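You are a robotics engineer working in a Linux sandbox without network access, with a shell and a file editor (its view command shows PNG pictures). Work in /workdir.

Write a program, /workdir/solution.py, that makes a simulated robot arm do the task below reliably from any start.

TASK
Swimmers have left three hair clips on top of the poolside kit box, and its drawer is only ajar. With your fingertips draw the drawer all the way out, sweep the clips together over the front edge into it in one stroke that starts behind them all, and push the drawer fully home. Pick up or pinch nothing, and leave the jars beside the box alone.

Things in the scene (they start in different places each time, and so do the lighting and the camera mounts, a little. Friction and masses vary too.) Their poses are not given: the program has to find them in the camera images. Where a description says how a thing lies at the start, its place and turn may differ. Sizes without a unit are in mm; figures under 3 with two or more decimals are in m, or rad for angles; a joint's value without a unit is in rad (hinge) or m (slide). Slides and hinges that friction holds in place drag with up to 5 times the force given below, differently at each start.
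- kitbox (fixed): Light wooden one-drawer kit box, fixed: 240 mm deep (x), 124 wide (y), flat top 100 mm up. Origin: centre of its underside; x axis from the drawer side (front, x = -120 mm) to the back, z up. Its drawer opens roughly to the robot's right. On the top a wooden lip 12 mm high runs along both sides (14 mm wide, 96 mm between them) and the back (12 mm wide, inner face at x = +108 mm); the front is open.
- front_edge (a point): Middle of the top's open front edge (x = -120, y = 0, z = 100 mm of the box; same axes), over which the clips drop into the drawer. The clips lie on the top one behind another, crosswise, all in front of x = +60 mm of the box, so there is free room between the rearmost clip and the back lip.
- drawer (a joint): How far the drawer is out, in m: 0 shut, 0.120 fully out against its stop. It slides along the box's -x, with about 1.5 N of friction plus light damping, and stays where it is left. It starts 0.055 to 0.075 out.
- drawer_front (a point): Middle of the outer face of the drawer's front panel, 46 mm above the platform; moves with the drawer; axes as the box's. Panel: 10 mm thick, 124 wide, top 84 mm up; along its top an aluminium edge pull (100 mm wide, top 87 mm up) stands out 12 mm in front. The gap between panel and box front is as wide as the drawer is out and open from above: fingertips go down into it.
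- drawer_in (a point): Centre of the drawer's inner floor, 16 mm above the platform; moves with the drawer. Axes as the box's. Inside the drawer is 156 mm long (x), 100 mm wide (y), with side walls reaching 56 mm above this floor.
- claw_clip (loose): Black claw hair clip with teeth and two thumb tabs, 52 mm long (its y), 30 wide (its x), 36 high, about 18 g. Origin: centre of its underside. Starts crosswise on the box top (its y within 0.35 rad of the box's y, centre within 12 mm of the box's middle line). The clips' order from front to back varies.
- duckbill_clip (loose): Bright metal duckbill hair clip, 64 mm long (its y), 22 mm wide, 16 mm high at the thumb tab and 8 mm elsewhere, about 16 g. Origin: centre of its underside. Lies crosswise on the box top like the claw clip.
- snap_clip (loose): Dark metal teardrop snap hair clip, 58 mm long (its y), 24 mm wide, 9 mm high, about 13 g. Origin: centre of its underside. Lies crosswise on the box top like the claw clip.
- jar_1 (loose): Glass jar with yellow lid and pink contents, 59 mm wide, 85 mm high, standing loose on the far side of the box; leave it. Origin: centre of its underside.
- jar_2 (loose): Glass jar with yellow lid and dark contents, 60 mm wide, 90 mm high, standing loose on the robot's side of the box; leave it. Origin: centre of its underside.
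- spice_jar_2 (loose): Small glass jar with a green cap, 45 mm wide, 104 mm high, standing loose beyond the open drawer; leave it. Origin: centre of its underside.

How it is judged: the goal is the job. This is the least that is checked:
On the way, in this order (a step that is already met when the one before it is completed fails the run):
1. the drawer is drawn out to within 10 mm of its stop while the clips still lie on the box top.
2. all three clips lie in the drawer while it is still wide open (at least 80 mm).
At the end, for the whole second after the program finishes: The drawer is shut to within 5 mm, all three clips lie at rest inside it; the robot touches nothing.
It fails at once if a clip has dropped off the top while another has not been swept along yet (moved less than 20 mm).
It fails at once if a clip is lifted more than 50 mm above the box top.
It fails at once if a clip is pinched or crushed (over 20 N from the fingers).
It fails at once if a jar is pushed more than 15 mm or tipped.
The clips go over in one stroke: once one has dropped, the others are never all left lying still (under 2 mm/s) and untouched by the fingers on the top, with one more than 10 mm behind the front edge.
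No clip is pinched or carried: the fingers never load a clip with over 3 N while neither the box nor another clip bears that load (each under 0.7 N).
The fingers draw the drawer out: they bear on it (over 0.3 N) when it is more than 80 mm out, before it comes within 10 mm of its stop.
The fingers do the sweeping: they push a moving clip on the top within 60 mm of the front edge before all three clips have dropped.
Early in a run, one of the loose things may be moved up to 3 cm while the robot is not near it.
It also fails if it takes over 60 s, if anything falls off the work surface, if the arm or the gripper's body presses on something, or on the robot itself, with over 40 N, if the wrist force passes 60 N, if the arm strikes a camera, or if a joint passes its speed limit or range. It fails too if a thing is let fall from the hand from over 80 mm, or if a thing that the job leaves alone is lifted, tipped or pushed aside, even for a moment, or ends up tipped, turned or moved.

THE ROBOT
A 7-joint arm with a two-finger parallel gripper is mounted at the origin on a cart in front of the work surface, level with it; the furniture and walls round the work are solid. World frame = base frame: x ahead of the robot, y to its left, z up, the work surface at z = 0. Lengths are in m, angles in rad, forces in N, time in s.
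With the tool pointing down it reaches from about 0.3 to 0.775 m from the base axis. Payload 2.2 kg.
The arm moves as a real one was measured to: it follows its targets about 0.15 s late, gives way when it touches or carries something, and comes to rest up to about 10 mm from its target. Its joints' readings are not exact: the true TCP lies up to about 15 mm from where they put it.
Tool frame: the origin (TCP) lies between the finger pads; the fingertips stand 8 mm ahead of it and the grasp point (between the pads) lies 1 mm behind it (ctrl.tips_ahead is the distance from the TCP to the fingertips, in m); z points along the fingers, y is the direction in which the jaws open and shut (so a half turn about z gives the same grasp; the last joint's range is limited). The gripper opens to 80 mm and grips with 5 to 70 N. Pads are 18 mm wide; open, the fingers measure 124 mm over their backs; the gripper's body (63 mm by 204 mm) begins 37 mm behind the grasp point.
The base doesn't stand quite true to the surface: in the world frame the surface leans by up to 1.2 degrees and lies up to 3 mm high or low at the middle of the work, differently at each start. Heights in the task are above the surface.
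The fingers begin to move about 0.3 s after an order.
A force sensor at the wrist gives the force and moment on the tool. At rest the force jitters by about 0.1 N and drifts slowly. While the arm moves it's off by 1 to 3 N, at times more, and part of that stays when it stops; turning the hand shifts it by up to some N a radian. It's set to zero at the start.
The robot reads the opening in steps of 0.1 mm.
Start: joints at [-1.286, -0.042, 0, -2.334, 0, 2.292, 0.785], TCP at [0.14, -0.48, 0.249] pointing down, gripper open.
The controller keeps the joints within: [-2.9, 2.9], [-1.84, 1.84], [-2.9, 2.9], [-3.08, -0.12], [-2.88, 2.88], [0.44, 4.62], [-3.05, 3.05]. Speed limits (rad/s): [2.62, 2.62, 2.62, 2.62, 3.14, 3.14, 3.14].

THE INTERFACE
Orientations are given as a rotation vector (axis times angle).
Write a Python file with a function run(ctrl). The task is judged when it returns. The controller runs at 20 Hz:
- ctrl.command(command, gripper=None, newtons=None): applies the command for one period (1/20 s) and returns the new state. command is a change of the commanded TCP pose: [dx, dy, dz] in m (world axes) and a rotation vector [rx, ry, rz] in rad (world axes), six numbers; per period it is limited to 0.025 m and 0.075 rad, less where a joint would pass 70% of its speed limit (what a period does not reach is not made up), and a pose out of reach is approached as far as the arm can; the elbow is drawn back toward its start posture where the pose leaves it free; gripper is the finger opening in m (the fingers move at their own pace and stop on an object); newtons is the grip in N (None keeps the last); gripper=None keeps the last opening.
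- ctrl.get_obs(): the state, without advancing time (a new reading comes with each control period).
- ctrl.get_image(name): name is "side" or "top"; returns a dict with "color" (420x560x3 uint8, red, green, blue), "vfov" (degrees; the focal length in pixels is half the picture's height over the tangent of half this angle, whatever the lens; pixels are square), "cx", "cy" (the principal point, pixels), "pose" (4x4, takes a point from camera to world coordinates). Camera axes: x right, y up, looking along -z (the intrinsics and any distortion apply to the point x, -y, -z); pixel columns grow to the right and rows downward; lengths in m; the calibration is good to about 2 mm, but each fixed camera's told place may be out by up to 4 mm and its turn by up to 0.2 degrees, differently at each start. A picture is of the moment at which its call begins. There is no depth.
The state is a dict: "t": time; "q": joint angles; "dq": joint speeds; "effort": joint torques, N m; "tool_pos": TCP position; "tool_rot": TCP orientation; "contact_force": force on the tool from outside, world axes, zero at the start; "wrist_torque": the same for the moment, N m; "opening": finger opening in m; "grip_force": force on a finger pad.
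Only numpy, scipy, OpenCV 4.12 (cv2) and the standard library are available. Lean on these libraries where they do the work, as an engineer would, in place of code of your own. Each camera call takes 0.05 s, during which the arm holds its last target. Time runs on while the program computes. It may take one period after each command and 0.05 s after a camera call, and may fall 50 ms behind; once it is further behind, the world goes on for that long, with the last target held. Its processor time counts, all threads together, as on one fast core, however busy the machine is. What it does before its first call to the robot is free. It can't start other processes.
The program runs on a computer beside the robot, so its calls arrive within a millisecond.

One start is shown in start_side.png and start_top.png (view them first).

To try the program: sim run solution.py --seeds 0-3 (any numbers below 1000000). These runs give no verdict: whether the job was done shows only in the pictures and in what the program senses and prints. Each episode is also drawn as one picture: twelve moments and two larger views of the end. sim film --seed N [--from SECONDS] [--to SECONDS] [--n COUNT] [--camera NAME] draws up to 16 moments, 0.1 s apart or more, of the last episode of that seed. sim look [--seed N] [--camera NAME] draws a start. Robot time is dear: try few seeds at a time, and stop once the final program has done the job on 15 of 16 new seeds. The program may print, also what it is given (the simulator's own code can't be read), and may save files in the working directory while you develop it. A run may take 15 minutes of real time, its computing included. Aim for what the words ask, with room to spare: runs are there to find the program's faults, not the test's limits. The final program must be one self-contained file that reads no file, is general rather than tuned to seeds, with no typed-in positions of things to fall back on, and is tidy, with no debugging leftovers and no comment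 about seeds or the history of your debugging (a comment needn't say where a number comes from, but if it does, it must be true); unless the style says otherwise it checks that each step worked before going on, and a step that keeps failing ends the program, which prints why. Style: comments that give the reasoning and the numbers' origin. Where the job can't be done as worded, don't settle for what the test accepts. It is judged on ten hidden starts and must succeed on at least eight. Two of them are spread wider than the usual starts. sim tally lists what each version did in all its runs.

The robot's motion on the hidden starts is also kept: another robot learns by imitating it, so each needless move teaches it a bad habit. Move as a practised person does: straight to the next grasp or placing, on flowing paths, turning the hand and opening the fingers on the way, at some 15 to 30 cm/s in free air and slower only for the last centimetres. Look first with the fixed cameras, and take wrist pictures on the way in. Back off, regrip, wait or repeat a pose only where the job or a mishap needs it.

View /workdir/start_side.png

View /workdir/start_top.png

```bash
cd /workdir; ls -la; sim --help; nproc; python3 -c "import matplotlib, PIL; print('ok')"
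```

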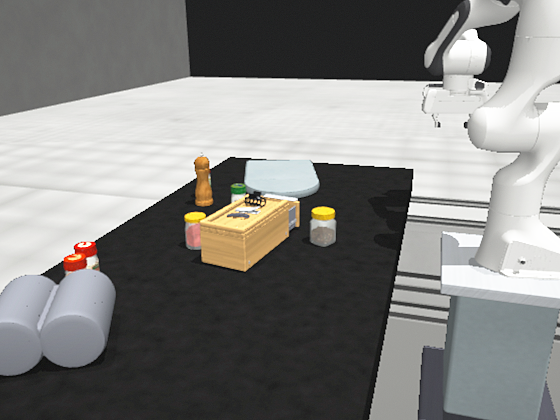

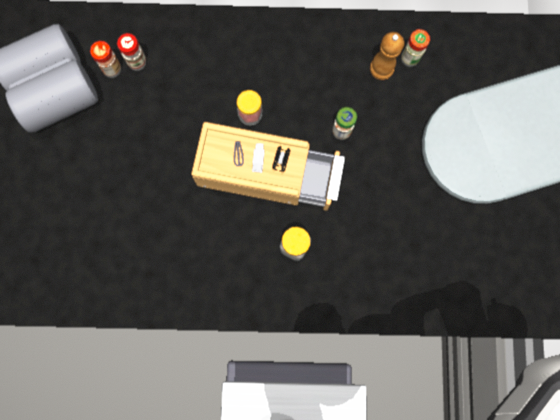

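```text
total 616
drwxr-xr-x  3 agent agent   4096 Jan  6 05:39 .
drwxr-xr-x 23 root  root    4096 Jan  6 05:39 ..
drwxr-xr-x  2 agent agent   4096 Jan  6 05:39 pics
-rw-r--r--  1 agent agent 303508 Jan  1  1970 start_side.png
-rw-r--r--  1 agent agent 307376 Jan  1  1970 start_top.png
usage: sim [-h] {run,look,film,tally} ...

positional arguments:
  {run,look,film,tally}

options:
  -h, --help            show this help message and exit
4
Traceback (most recent call last):
  File "<string>", line 1, in <module>
    import matplotlib, PIL; print('ok')
    ^^^^^^^^^^^^^^^^^^^^^^
ModuleNotFoundError: No module named 'matplotlib'
```

```bash
cd /workdir; sim run --help; sim look --help; sim film --help; sim look --seed 1; sim look --seed 2 --camera top; ls -la pics; python3 -c "import cv2,scipy,numpy;print(cv2.__version__,scipy.__version__,numpy.__version__)"
```

```text
usage: sim run [-h] [--seeds SEEDS] [--film] program

positional arguments:
  program

options:
  -h, --help     show this help message and exit
  --seeds SEEDS
  --film
usage: sim look [-h] [--seed SEED] [--camera CAMERA]

options:
  -h, --help       show this help message and exit
  --seed SEED
  --camera CAMERA
usage: sim film [-h] [--seed SEED] [--from START] [--to STOP] [--n N]
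                [--camera CAMERA]

options:
  -h, --help       show this help message and exit
  --seed SEED
  --from START
  --to STOP
  --n N
  --camera CAMERA
picture: /workdir/pics/look_1.png
picture: /workdir/pics/look_2.png
total 608
drwxr-xr-x 2 agent agent   4096 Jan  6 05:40 .
drwxr-xr-x 3 agent agent   4096 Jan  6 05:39 ..
-rw-r--r-- 1 agent agent 298474 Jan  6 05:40 look_1.png
-rw-r--r-- 1 agent agent 314768 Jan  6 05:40 look_2.png
4.12.0 1.16.1 2.3.5
```

```bash
cd /workdir; mkdir -p data; cat > cap.py <<'E'
import pickle, glob, numpy as np
def run(ctrl):
    d={n:ctrl.get_image(n) for n in ("top","side")}
    d['top2']=ctrl.get_image('top')
    d['obs']=ctrl.get_obs()
    k=len(glob.glob('/workdir/data/*.pkl'))
    import hashlib
    h=hashlib.md5(d['top']['pose'].tobytes()).hexdigest()[:6]
    pickle.dump(d,open(f'/workdir/data/{h}.pkl','wb'))
    np.set_printoptions(precision=4,suppress=True)
    print(h)
    if k<1:
        for n in ("top","side"): print({a:b for a,b in d[n].items() if a!='color'})
        print(d['obs'], ctrl.tips_ahead, dir(ctrl))
E
sim run cap.py --seeds 0-11; ls data
```

```text
seed 0: ran (1.45 s)
  peaks (forces smoothed over 0.04 s; joint_speed as a share of its limit): {'wrist_N': 0.07, 'joint_speed': 0.0}
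  printed:
    ce86f4
seed 1: ran (1.45 s)
  peaks (forces smoothed over 0.04 s; joint_speed as a share of its limit): {'wrist_N': 0.06, 'joint_speed': 0.0}
  printed:
    d41034
seed 2: ran (1.45 s)
  peaks (forces smoothed over 0.04 s; joint_speed as a share of its limit): {'wrist_N': 0.06, 'joint_speed': 0.0}
  printed:
    ceccf5
    {'vfov': 38.71566439838219, 'cx': 277.47724071583156, 'cy': 204.2504461242424, 'pose': array([[-0.0286,  0.9826, -0.1833,  0.2971],
           [-0.9994, -0.0321, -0.0159,  0.0267],
           [-0.0215,  0.1827,  0.9829,  1.3998],
           [ 0.    ,  0.    ,  0.    ,  1.    ]])}
    {'vfov': 44.798003852962225, 'cx': 279.0755678056377, 'cy': 209.11164963133515, 'pose': array([[-0.9567,  0.0804, -0.2796,  0.1942],
           [-0.2894, -0.3617,  0.8862,  1.2224],
           [-0.0299,  0.9288,  0.3693,  0.5802],
           [ 0.    ,  0.    ,  0.    ,  1.    ]])}
    {'t': 0.15, 'q': array([-1.2861, -0.0424,  0.0002, -2.3364,  0.    ,  2.2924,  0.7854]), 'dq': array([-0.0014,  0.0015,  0.0006,  0.0007, -0.001 , -0.0003, -0.0017]), 'effort': array([ -0.213 , -26.7476,  -0.2571,  21.2048,   0.4568,   2.4098,
             0.0359]), 'tool_pos': array([ 0.1403, -0.479 ,  0.2486]), 'tool_rot': array([-2.5135,  1.883 ,  0.002 ]), 'contact_force': array([-0.0483, -0.0244, -0.049 ]), 'wrist_torque': array([ 0.0026, -0.0038, -0.0076]), 'grip_force': 0.0, 'opening': 0.08054599999999999} 0.008 ['MotionError', '__class__', '__delattr__', '__dict__', '__dir__', '__doc__', '__eq__', '__format__', '__ge__', '__getattribute__', '__getstate__', '__gt__', '__hash__', '__init__', '__init_subclass__', '__le__', '__lt__', '__module__', '__ne__', '__new__', '__reduce__', '__reduce_ex__', '__repr__', '__setattr__', '__sizeof__', '__str__', '__subclasshook__', '__weakref__', 'command', 'get_image', 'get_obs', 'tips_ahead']
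seed 3: ran (1.45 s)
  peaks (forces smoothed over 0.04 s; joint_speed as a share of its limit): {'wrist_N': 0.07, 'joint_speed': 0.0}
  printed:
    7484c8
seed 4: ran (1.45 s)
  peaks (forces smoothed over 0.04 s; joint_speed as a share of its limit): {'wrist_N': 0.05, 'joint_speed': 0.0}
  printed:
    bec404
seed 5: ran (1.45 s)
  peaks (forces smoothed over 0.04 s; joint_speed as a share of its limit): {'wrist_N': 0.04, 'joint_speed': 0.0}
  printed:
    a0b932
seed 6: ran (1.45 s)
  peaks (forces smoothed over 0.04 s; joint_speed as a share of its limit): {'wrist_N': 0.04, 'joint_speed': 0.0}
  printed:
    cd9b05
seed 7: ran (1.45 s)
  peaks (forces smoothed over 0.04 s; joint_speed as a share of its limit): {'wrist_N': 0.03, 'joint_speed': 0.0}
  printed:
    edf3ca
seed 8: ran (1.45 s)
  peaks (forces smoothed over 0.04 s; joint_speed as a share of its limit): {'wrist_N': 0.05, 'joint_speed': 0.0}
  printed:
    526bd3
seed 9: ran (1.45 s)
  peaks (forces smoothed over 0.04 s; joint_speed as a share of its limit): {'wrist_N': 0.05, 'joint_speed': 0.0}
  printed:
    aaf20a
seed 10: ran (1.45 s)
  peaks (forces smoothed over 0.04 s; joint_speed as a share of its limit): {'wrist_N': 0.06, 'joint_speed': 0.0}
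  printed:
    1ea9a1
seed 11: ran (1.45 s)
  peaks (forces smoothed over 0.04 s; joint_speed as a share of its limit): {'wrist_N': 0.05, 'joint_speed': 0.0}
  printed:
    157b8d
12 run
157b8d.pkl
1ea9a1.pkl
526bd3.pkl
7484c8.pkl
a0b932.pkl
aaf20a.pkl
bec404.pkl
cd9b05.pkl
ce86f4.pkl
ceccf5.pkl
d41034.pkl
edf3ca.pkl
```

```bash
cd /workdir; i=0; for h in ce86f4 d41034 ceccf5 7484c8 bec404 a0b932 cd9b05 edf3ca 526bd3 aaf20a 1ea9a1 157b8d; do mv data/$h.pkl data/s$i.pkl; i=$((i+1)); done
cat > v.py <<'E'
import pickle,cv2,numpy as np
D=[pickle.load(open(f'data/s{i}.pkl','rb')) for i in range(12)]
for n in('top','side'):
    im=[d[n]['color'][...,::-1] for d in D]
    cv2.imwrite(f'pics/all_{n}.png',np.vstack([np.hstack(im[r*3:r*3+3]) for r in range(4)]))
for d in D: print(d['top']['pose'][:3,3],d['side']['pose'][:3,3],d['top']['vfov'],np.std(d['top']['color']*1.-d['top2']['color']))
E
python3 v.py
```

View /workdir/pics/all_top.png

View /workdir/pics/all_side.png

```text
[0.31571922 0.04879661 1.38052941] [0.1743544  1.22525596 0.56395667] 38.71566439838219 1.7165704547108689
[0.34028727 0.05422553 1.37827244] [0.20118601 1.23728789 0.57535291] 38.71566439838219 1.853939683906806
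[0.29708055 0.02671448 1.39979035] [0.19420102 1.22242709 0.58021405] 38.71566439838219 1.861864297278604
[0.28983296 0.0375773  1.38946107] [0.16270557 1.22380134 0.55889133] 38.71566439838219 1.7291849246034496
[0.33542194 0.0560654  1.37779411] [0.18754556 1.24064352 0.57451742] 38.71566439838219 1.772488364983601
[0.29358548 0.02768106 1.4007804 ] [0.20395513 1.21694839 0.5751831 ] 38.71566439838219 1.6865558304470407
[0.32174355 0.02765496 1.40686508] [0.18606343 1.222515   0.58236665] 38.71566439838219 1.8280019947914992
[0.30646806 0.04043976 1.37024094] [0.17129644 1.20240012 0.55775747] 38.71566439838219 1.745080486519984
[0.30166837 0.06148574 1.39303908] [0.20713926 1.24160482 0.56372785] 38.71566439838219 1.7847985487263498
[0.30820761 0.05584771 1.40021746] [0.20074147 1.2150331  0.5512131 ] 38.71566439838219 1.8879882273413842
[0.32465508 0.03855865 1.40942319] [0.19647083 1.24578064 0.56199636] 38.71566439838219 1.7138135346190284
[0.28441383 0.05930569 1.36709798] [0.1744842  1.2325224  0.53746933] 38.71566439838219 1.8168299450533392
```

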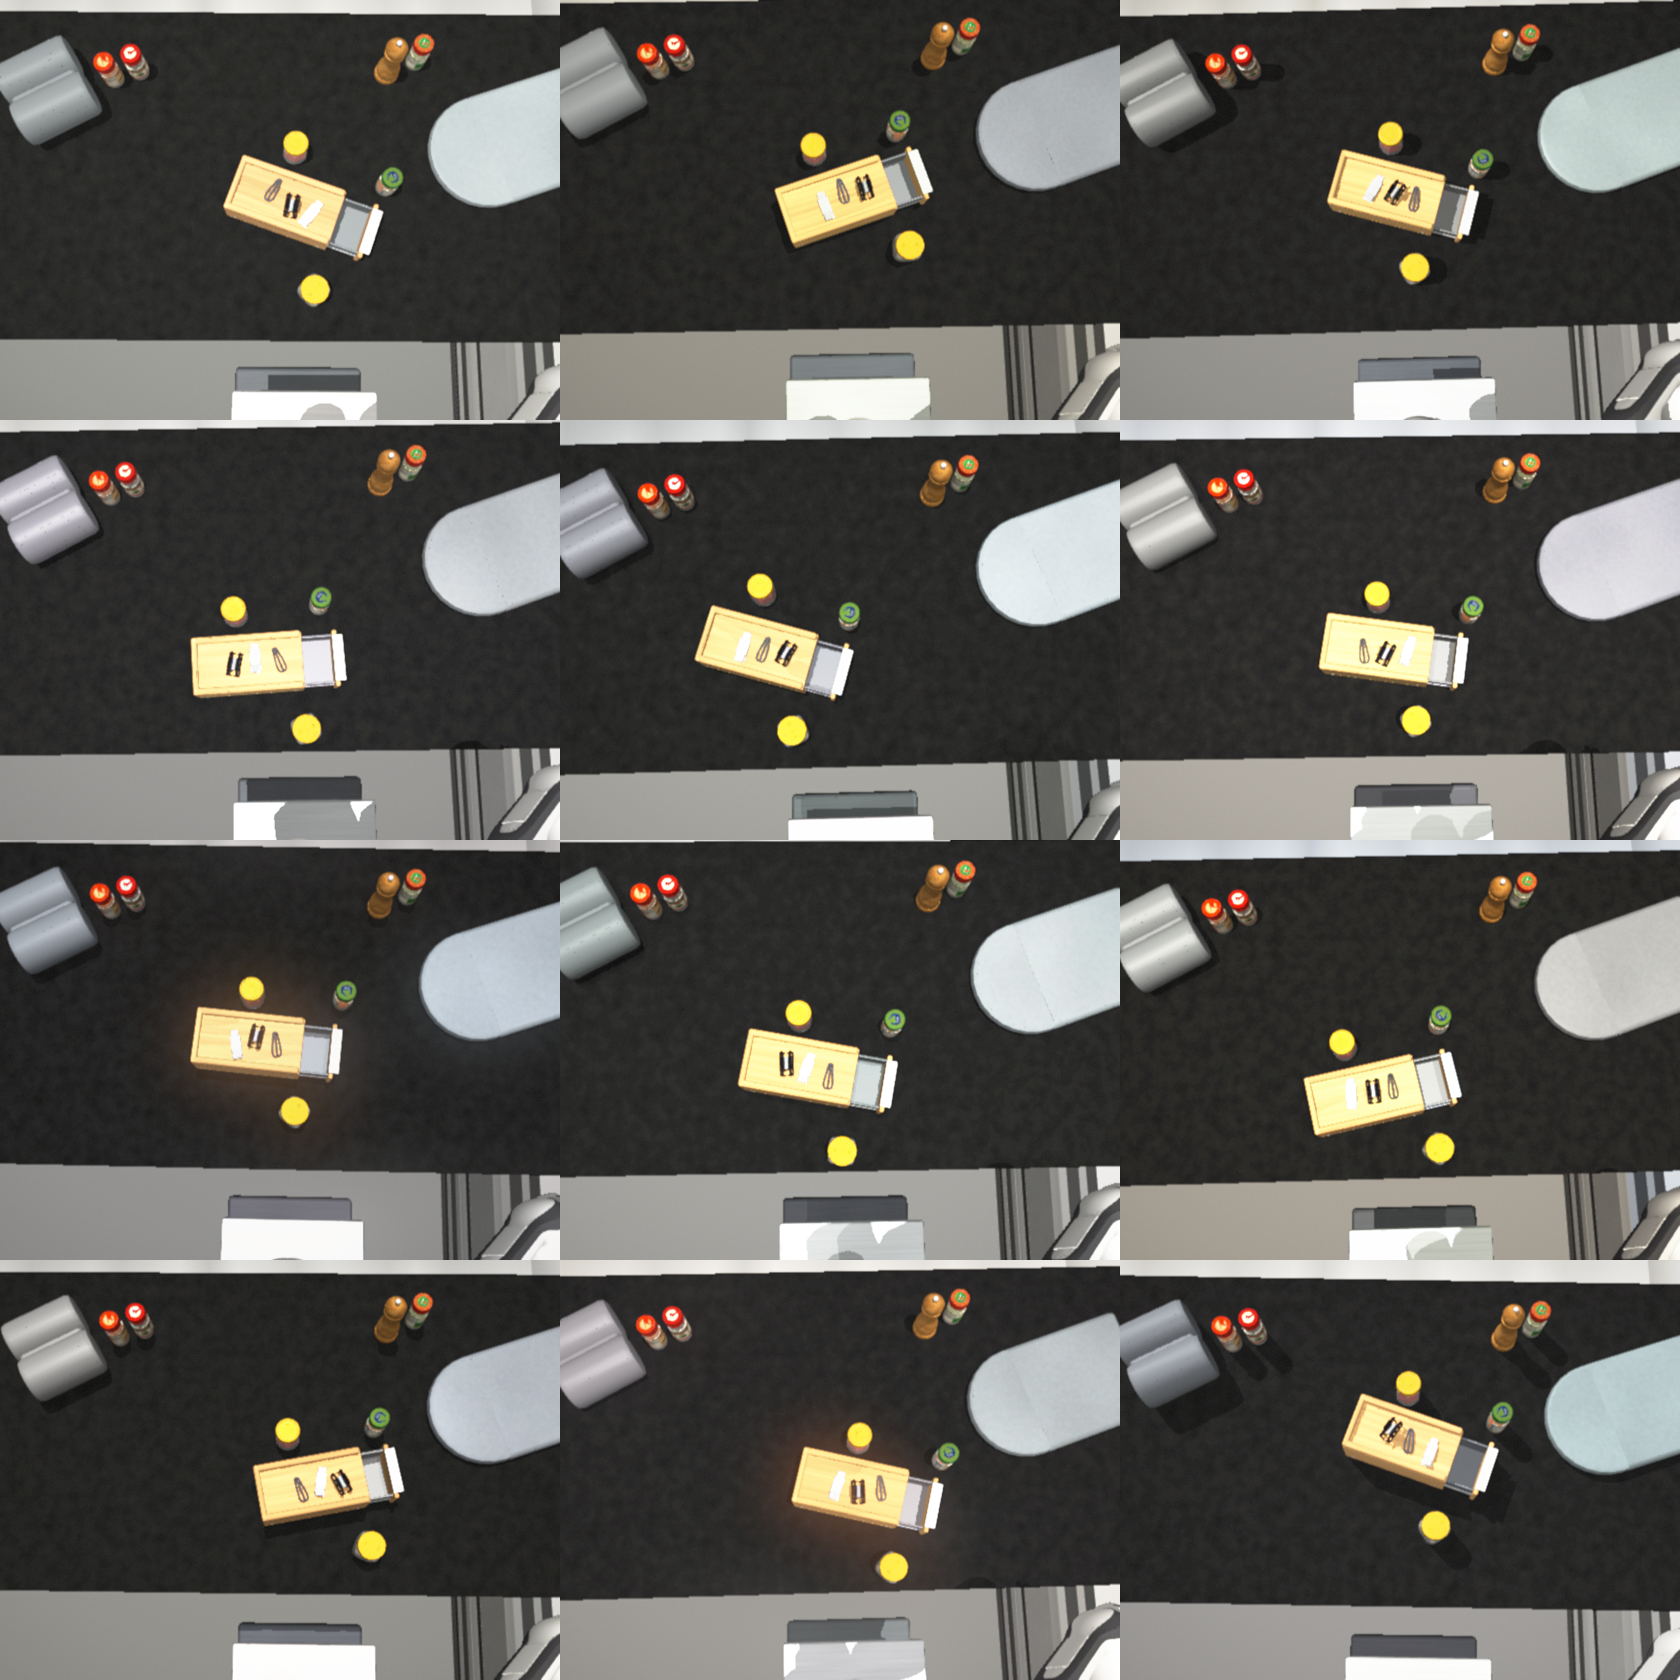

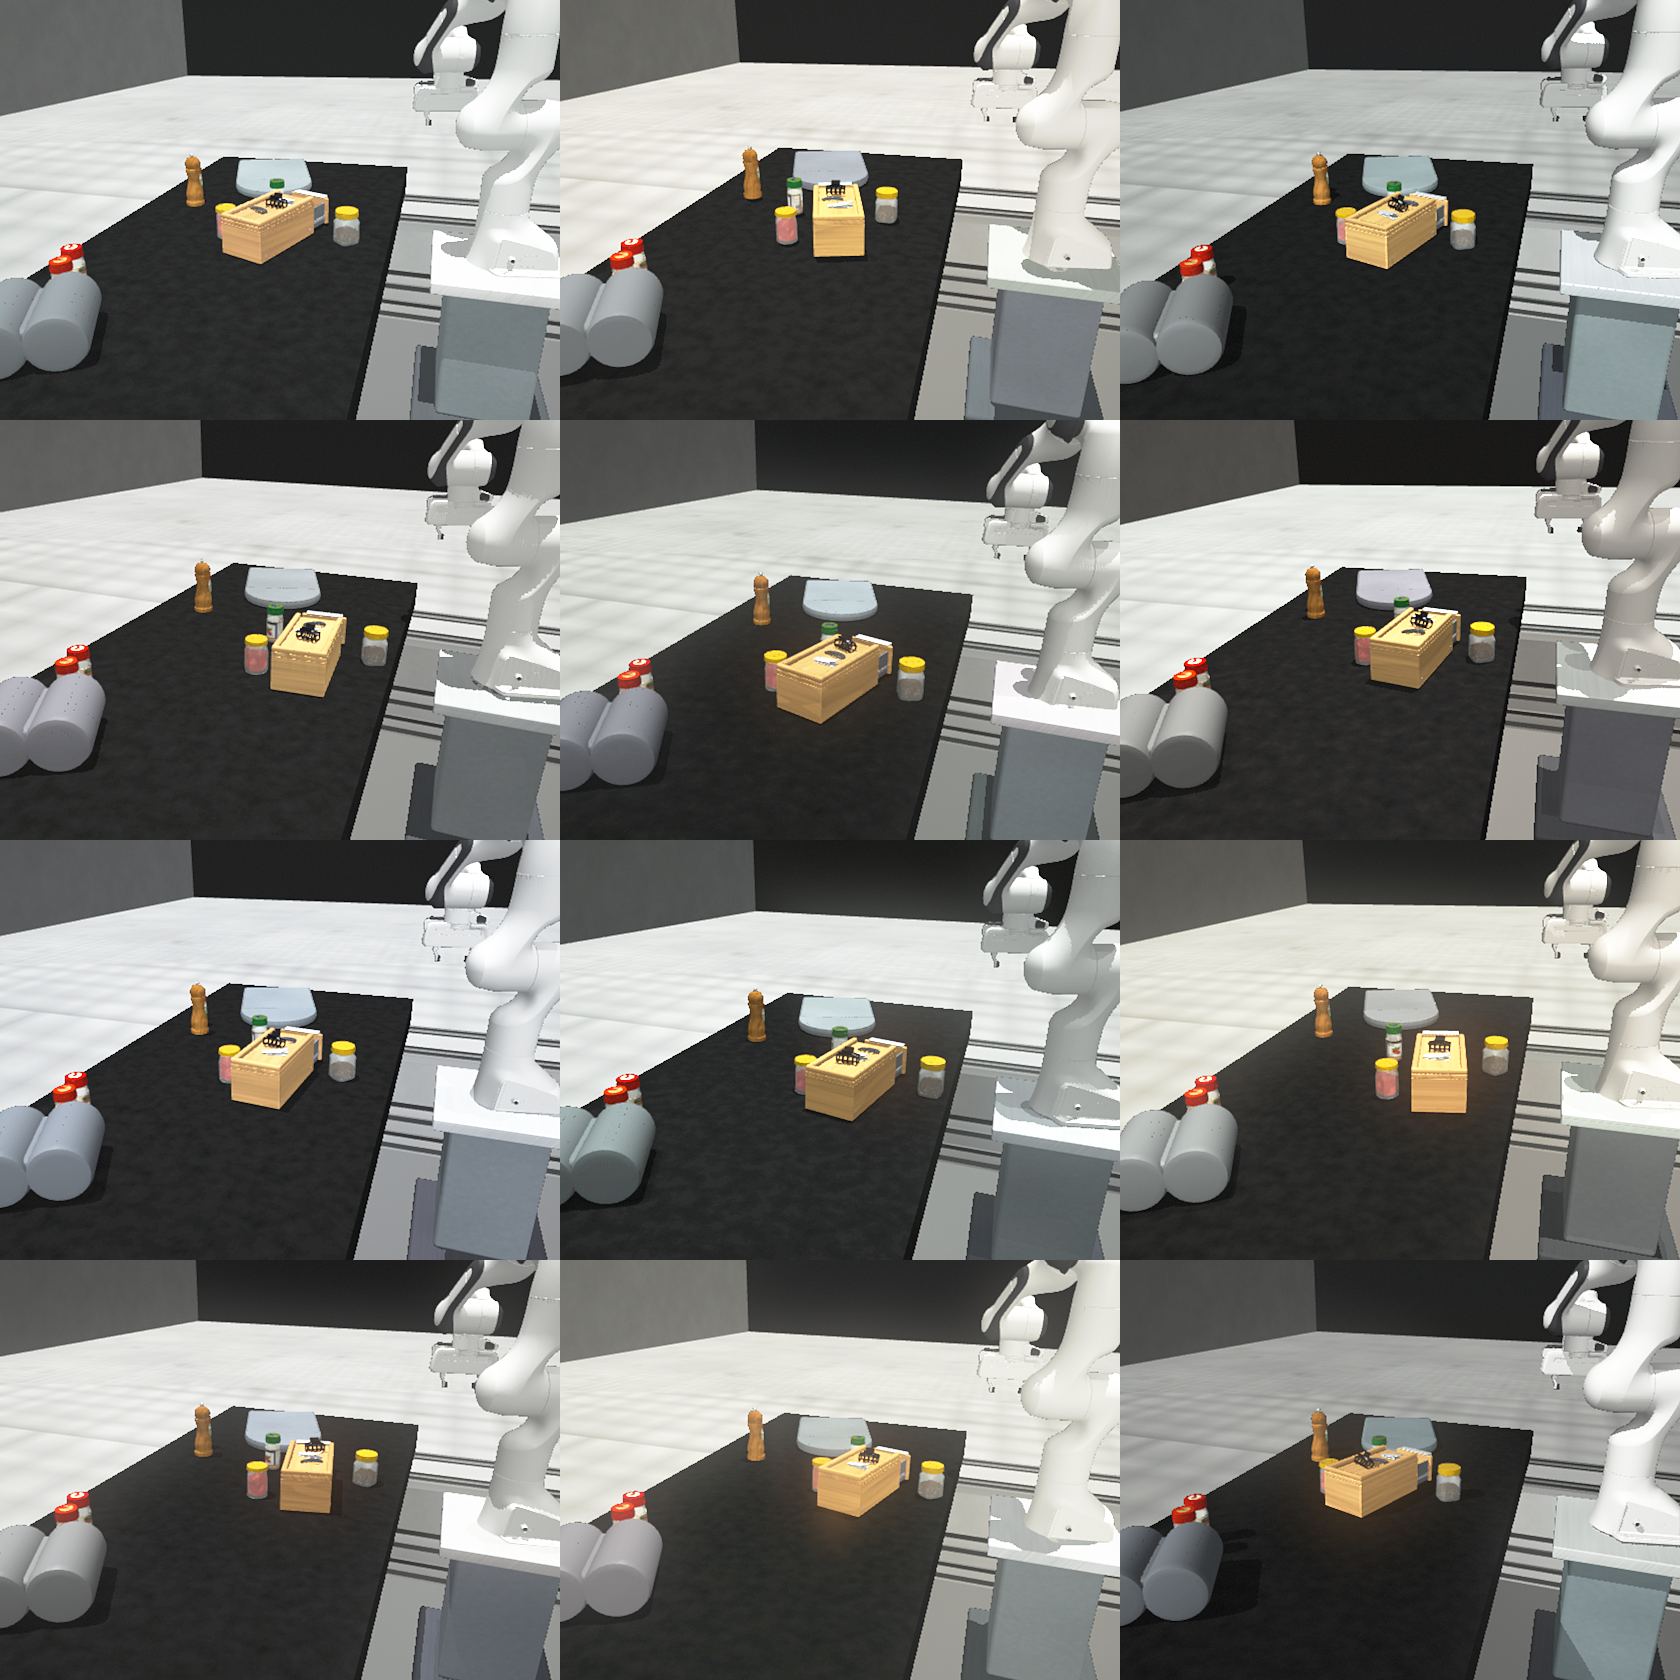

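```bash
cd /workdir; cat > v.py <<'E'
import pickle,cv2,numpy as np
D=[pickle.load(open(f'data/s{i}.pkl','rb')) for i in range(12)]
rows=[]
for i in (0,3,10,11):
    r=[]
    for n in('top','side'):
        im=D[i][n]['color'][...,::-1]
        if n=='top': c=im[140:300,180:410]
        else: c=im[150:310,180:410]
        r.append(cv2.resize(c,None,fx=3.5,fy=3.5,interpolation=cv2.INTER_CUBIC))
    rows.append(np.hstack(r))
cv2.imwrite('pics/z.png',np.vstack(rows[:3]))
im=D[3]['side']['color'][...,::-1]
cv2.imwrite('pics/z2.png',cv2.resize(im[0:150,400:560],None,fx=6,fy=6,interpolation=cv2.INTER_CUBIC))
E
python3 v.py
```

View /workdir/pics/z.png

View /workdir/pics/z2.png

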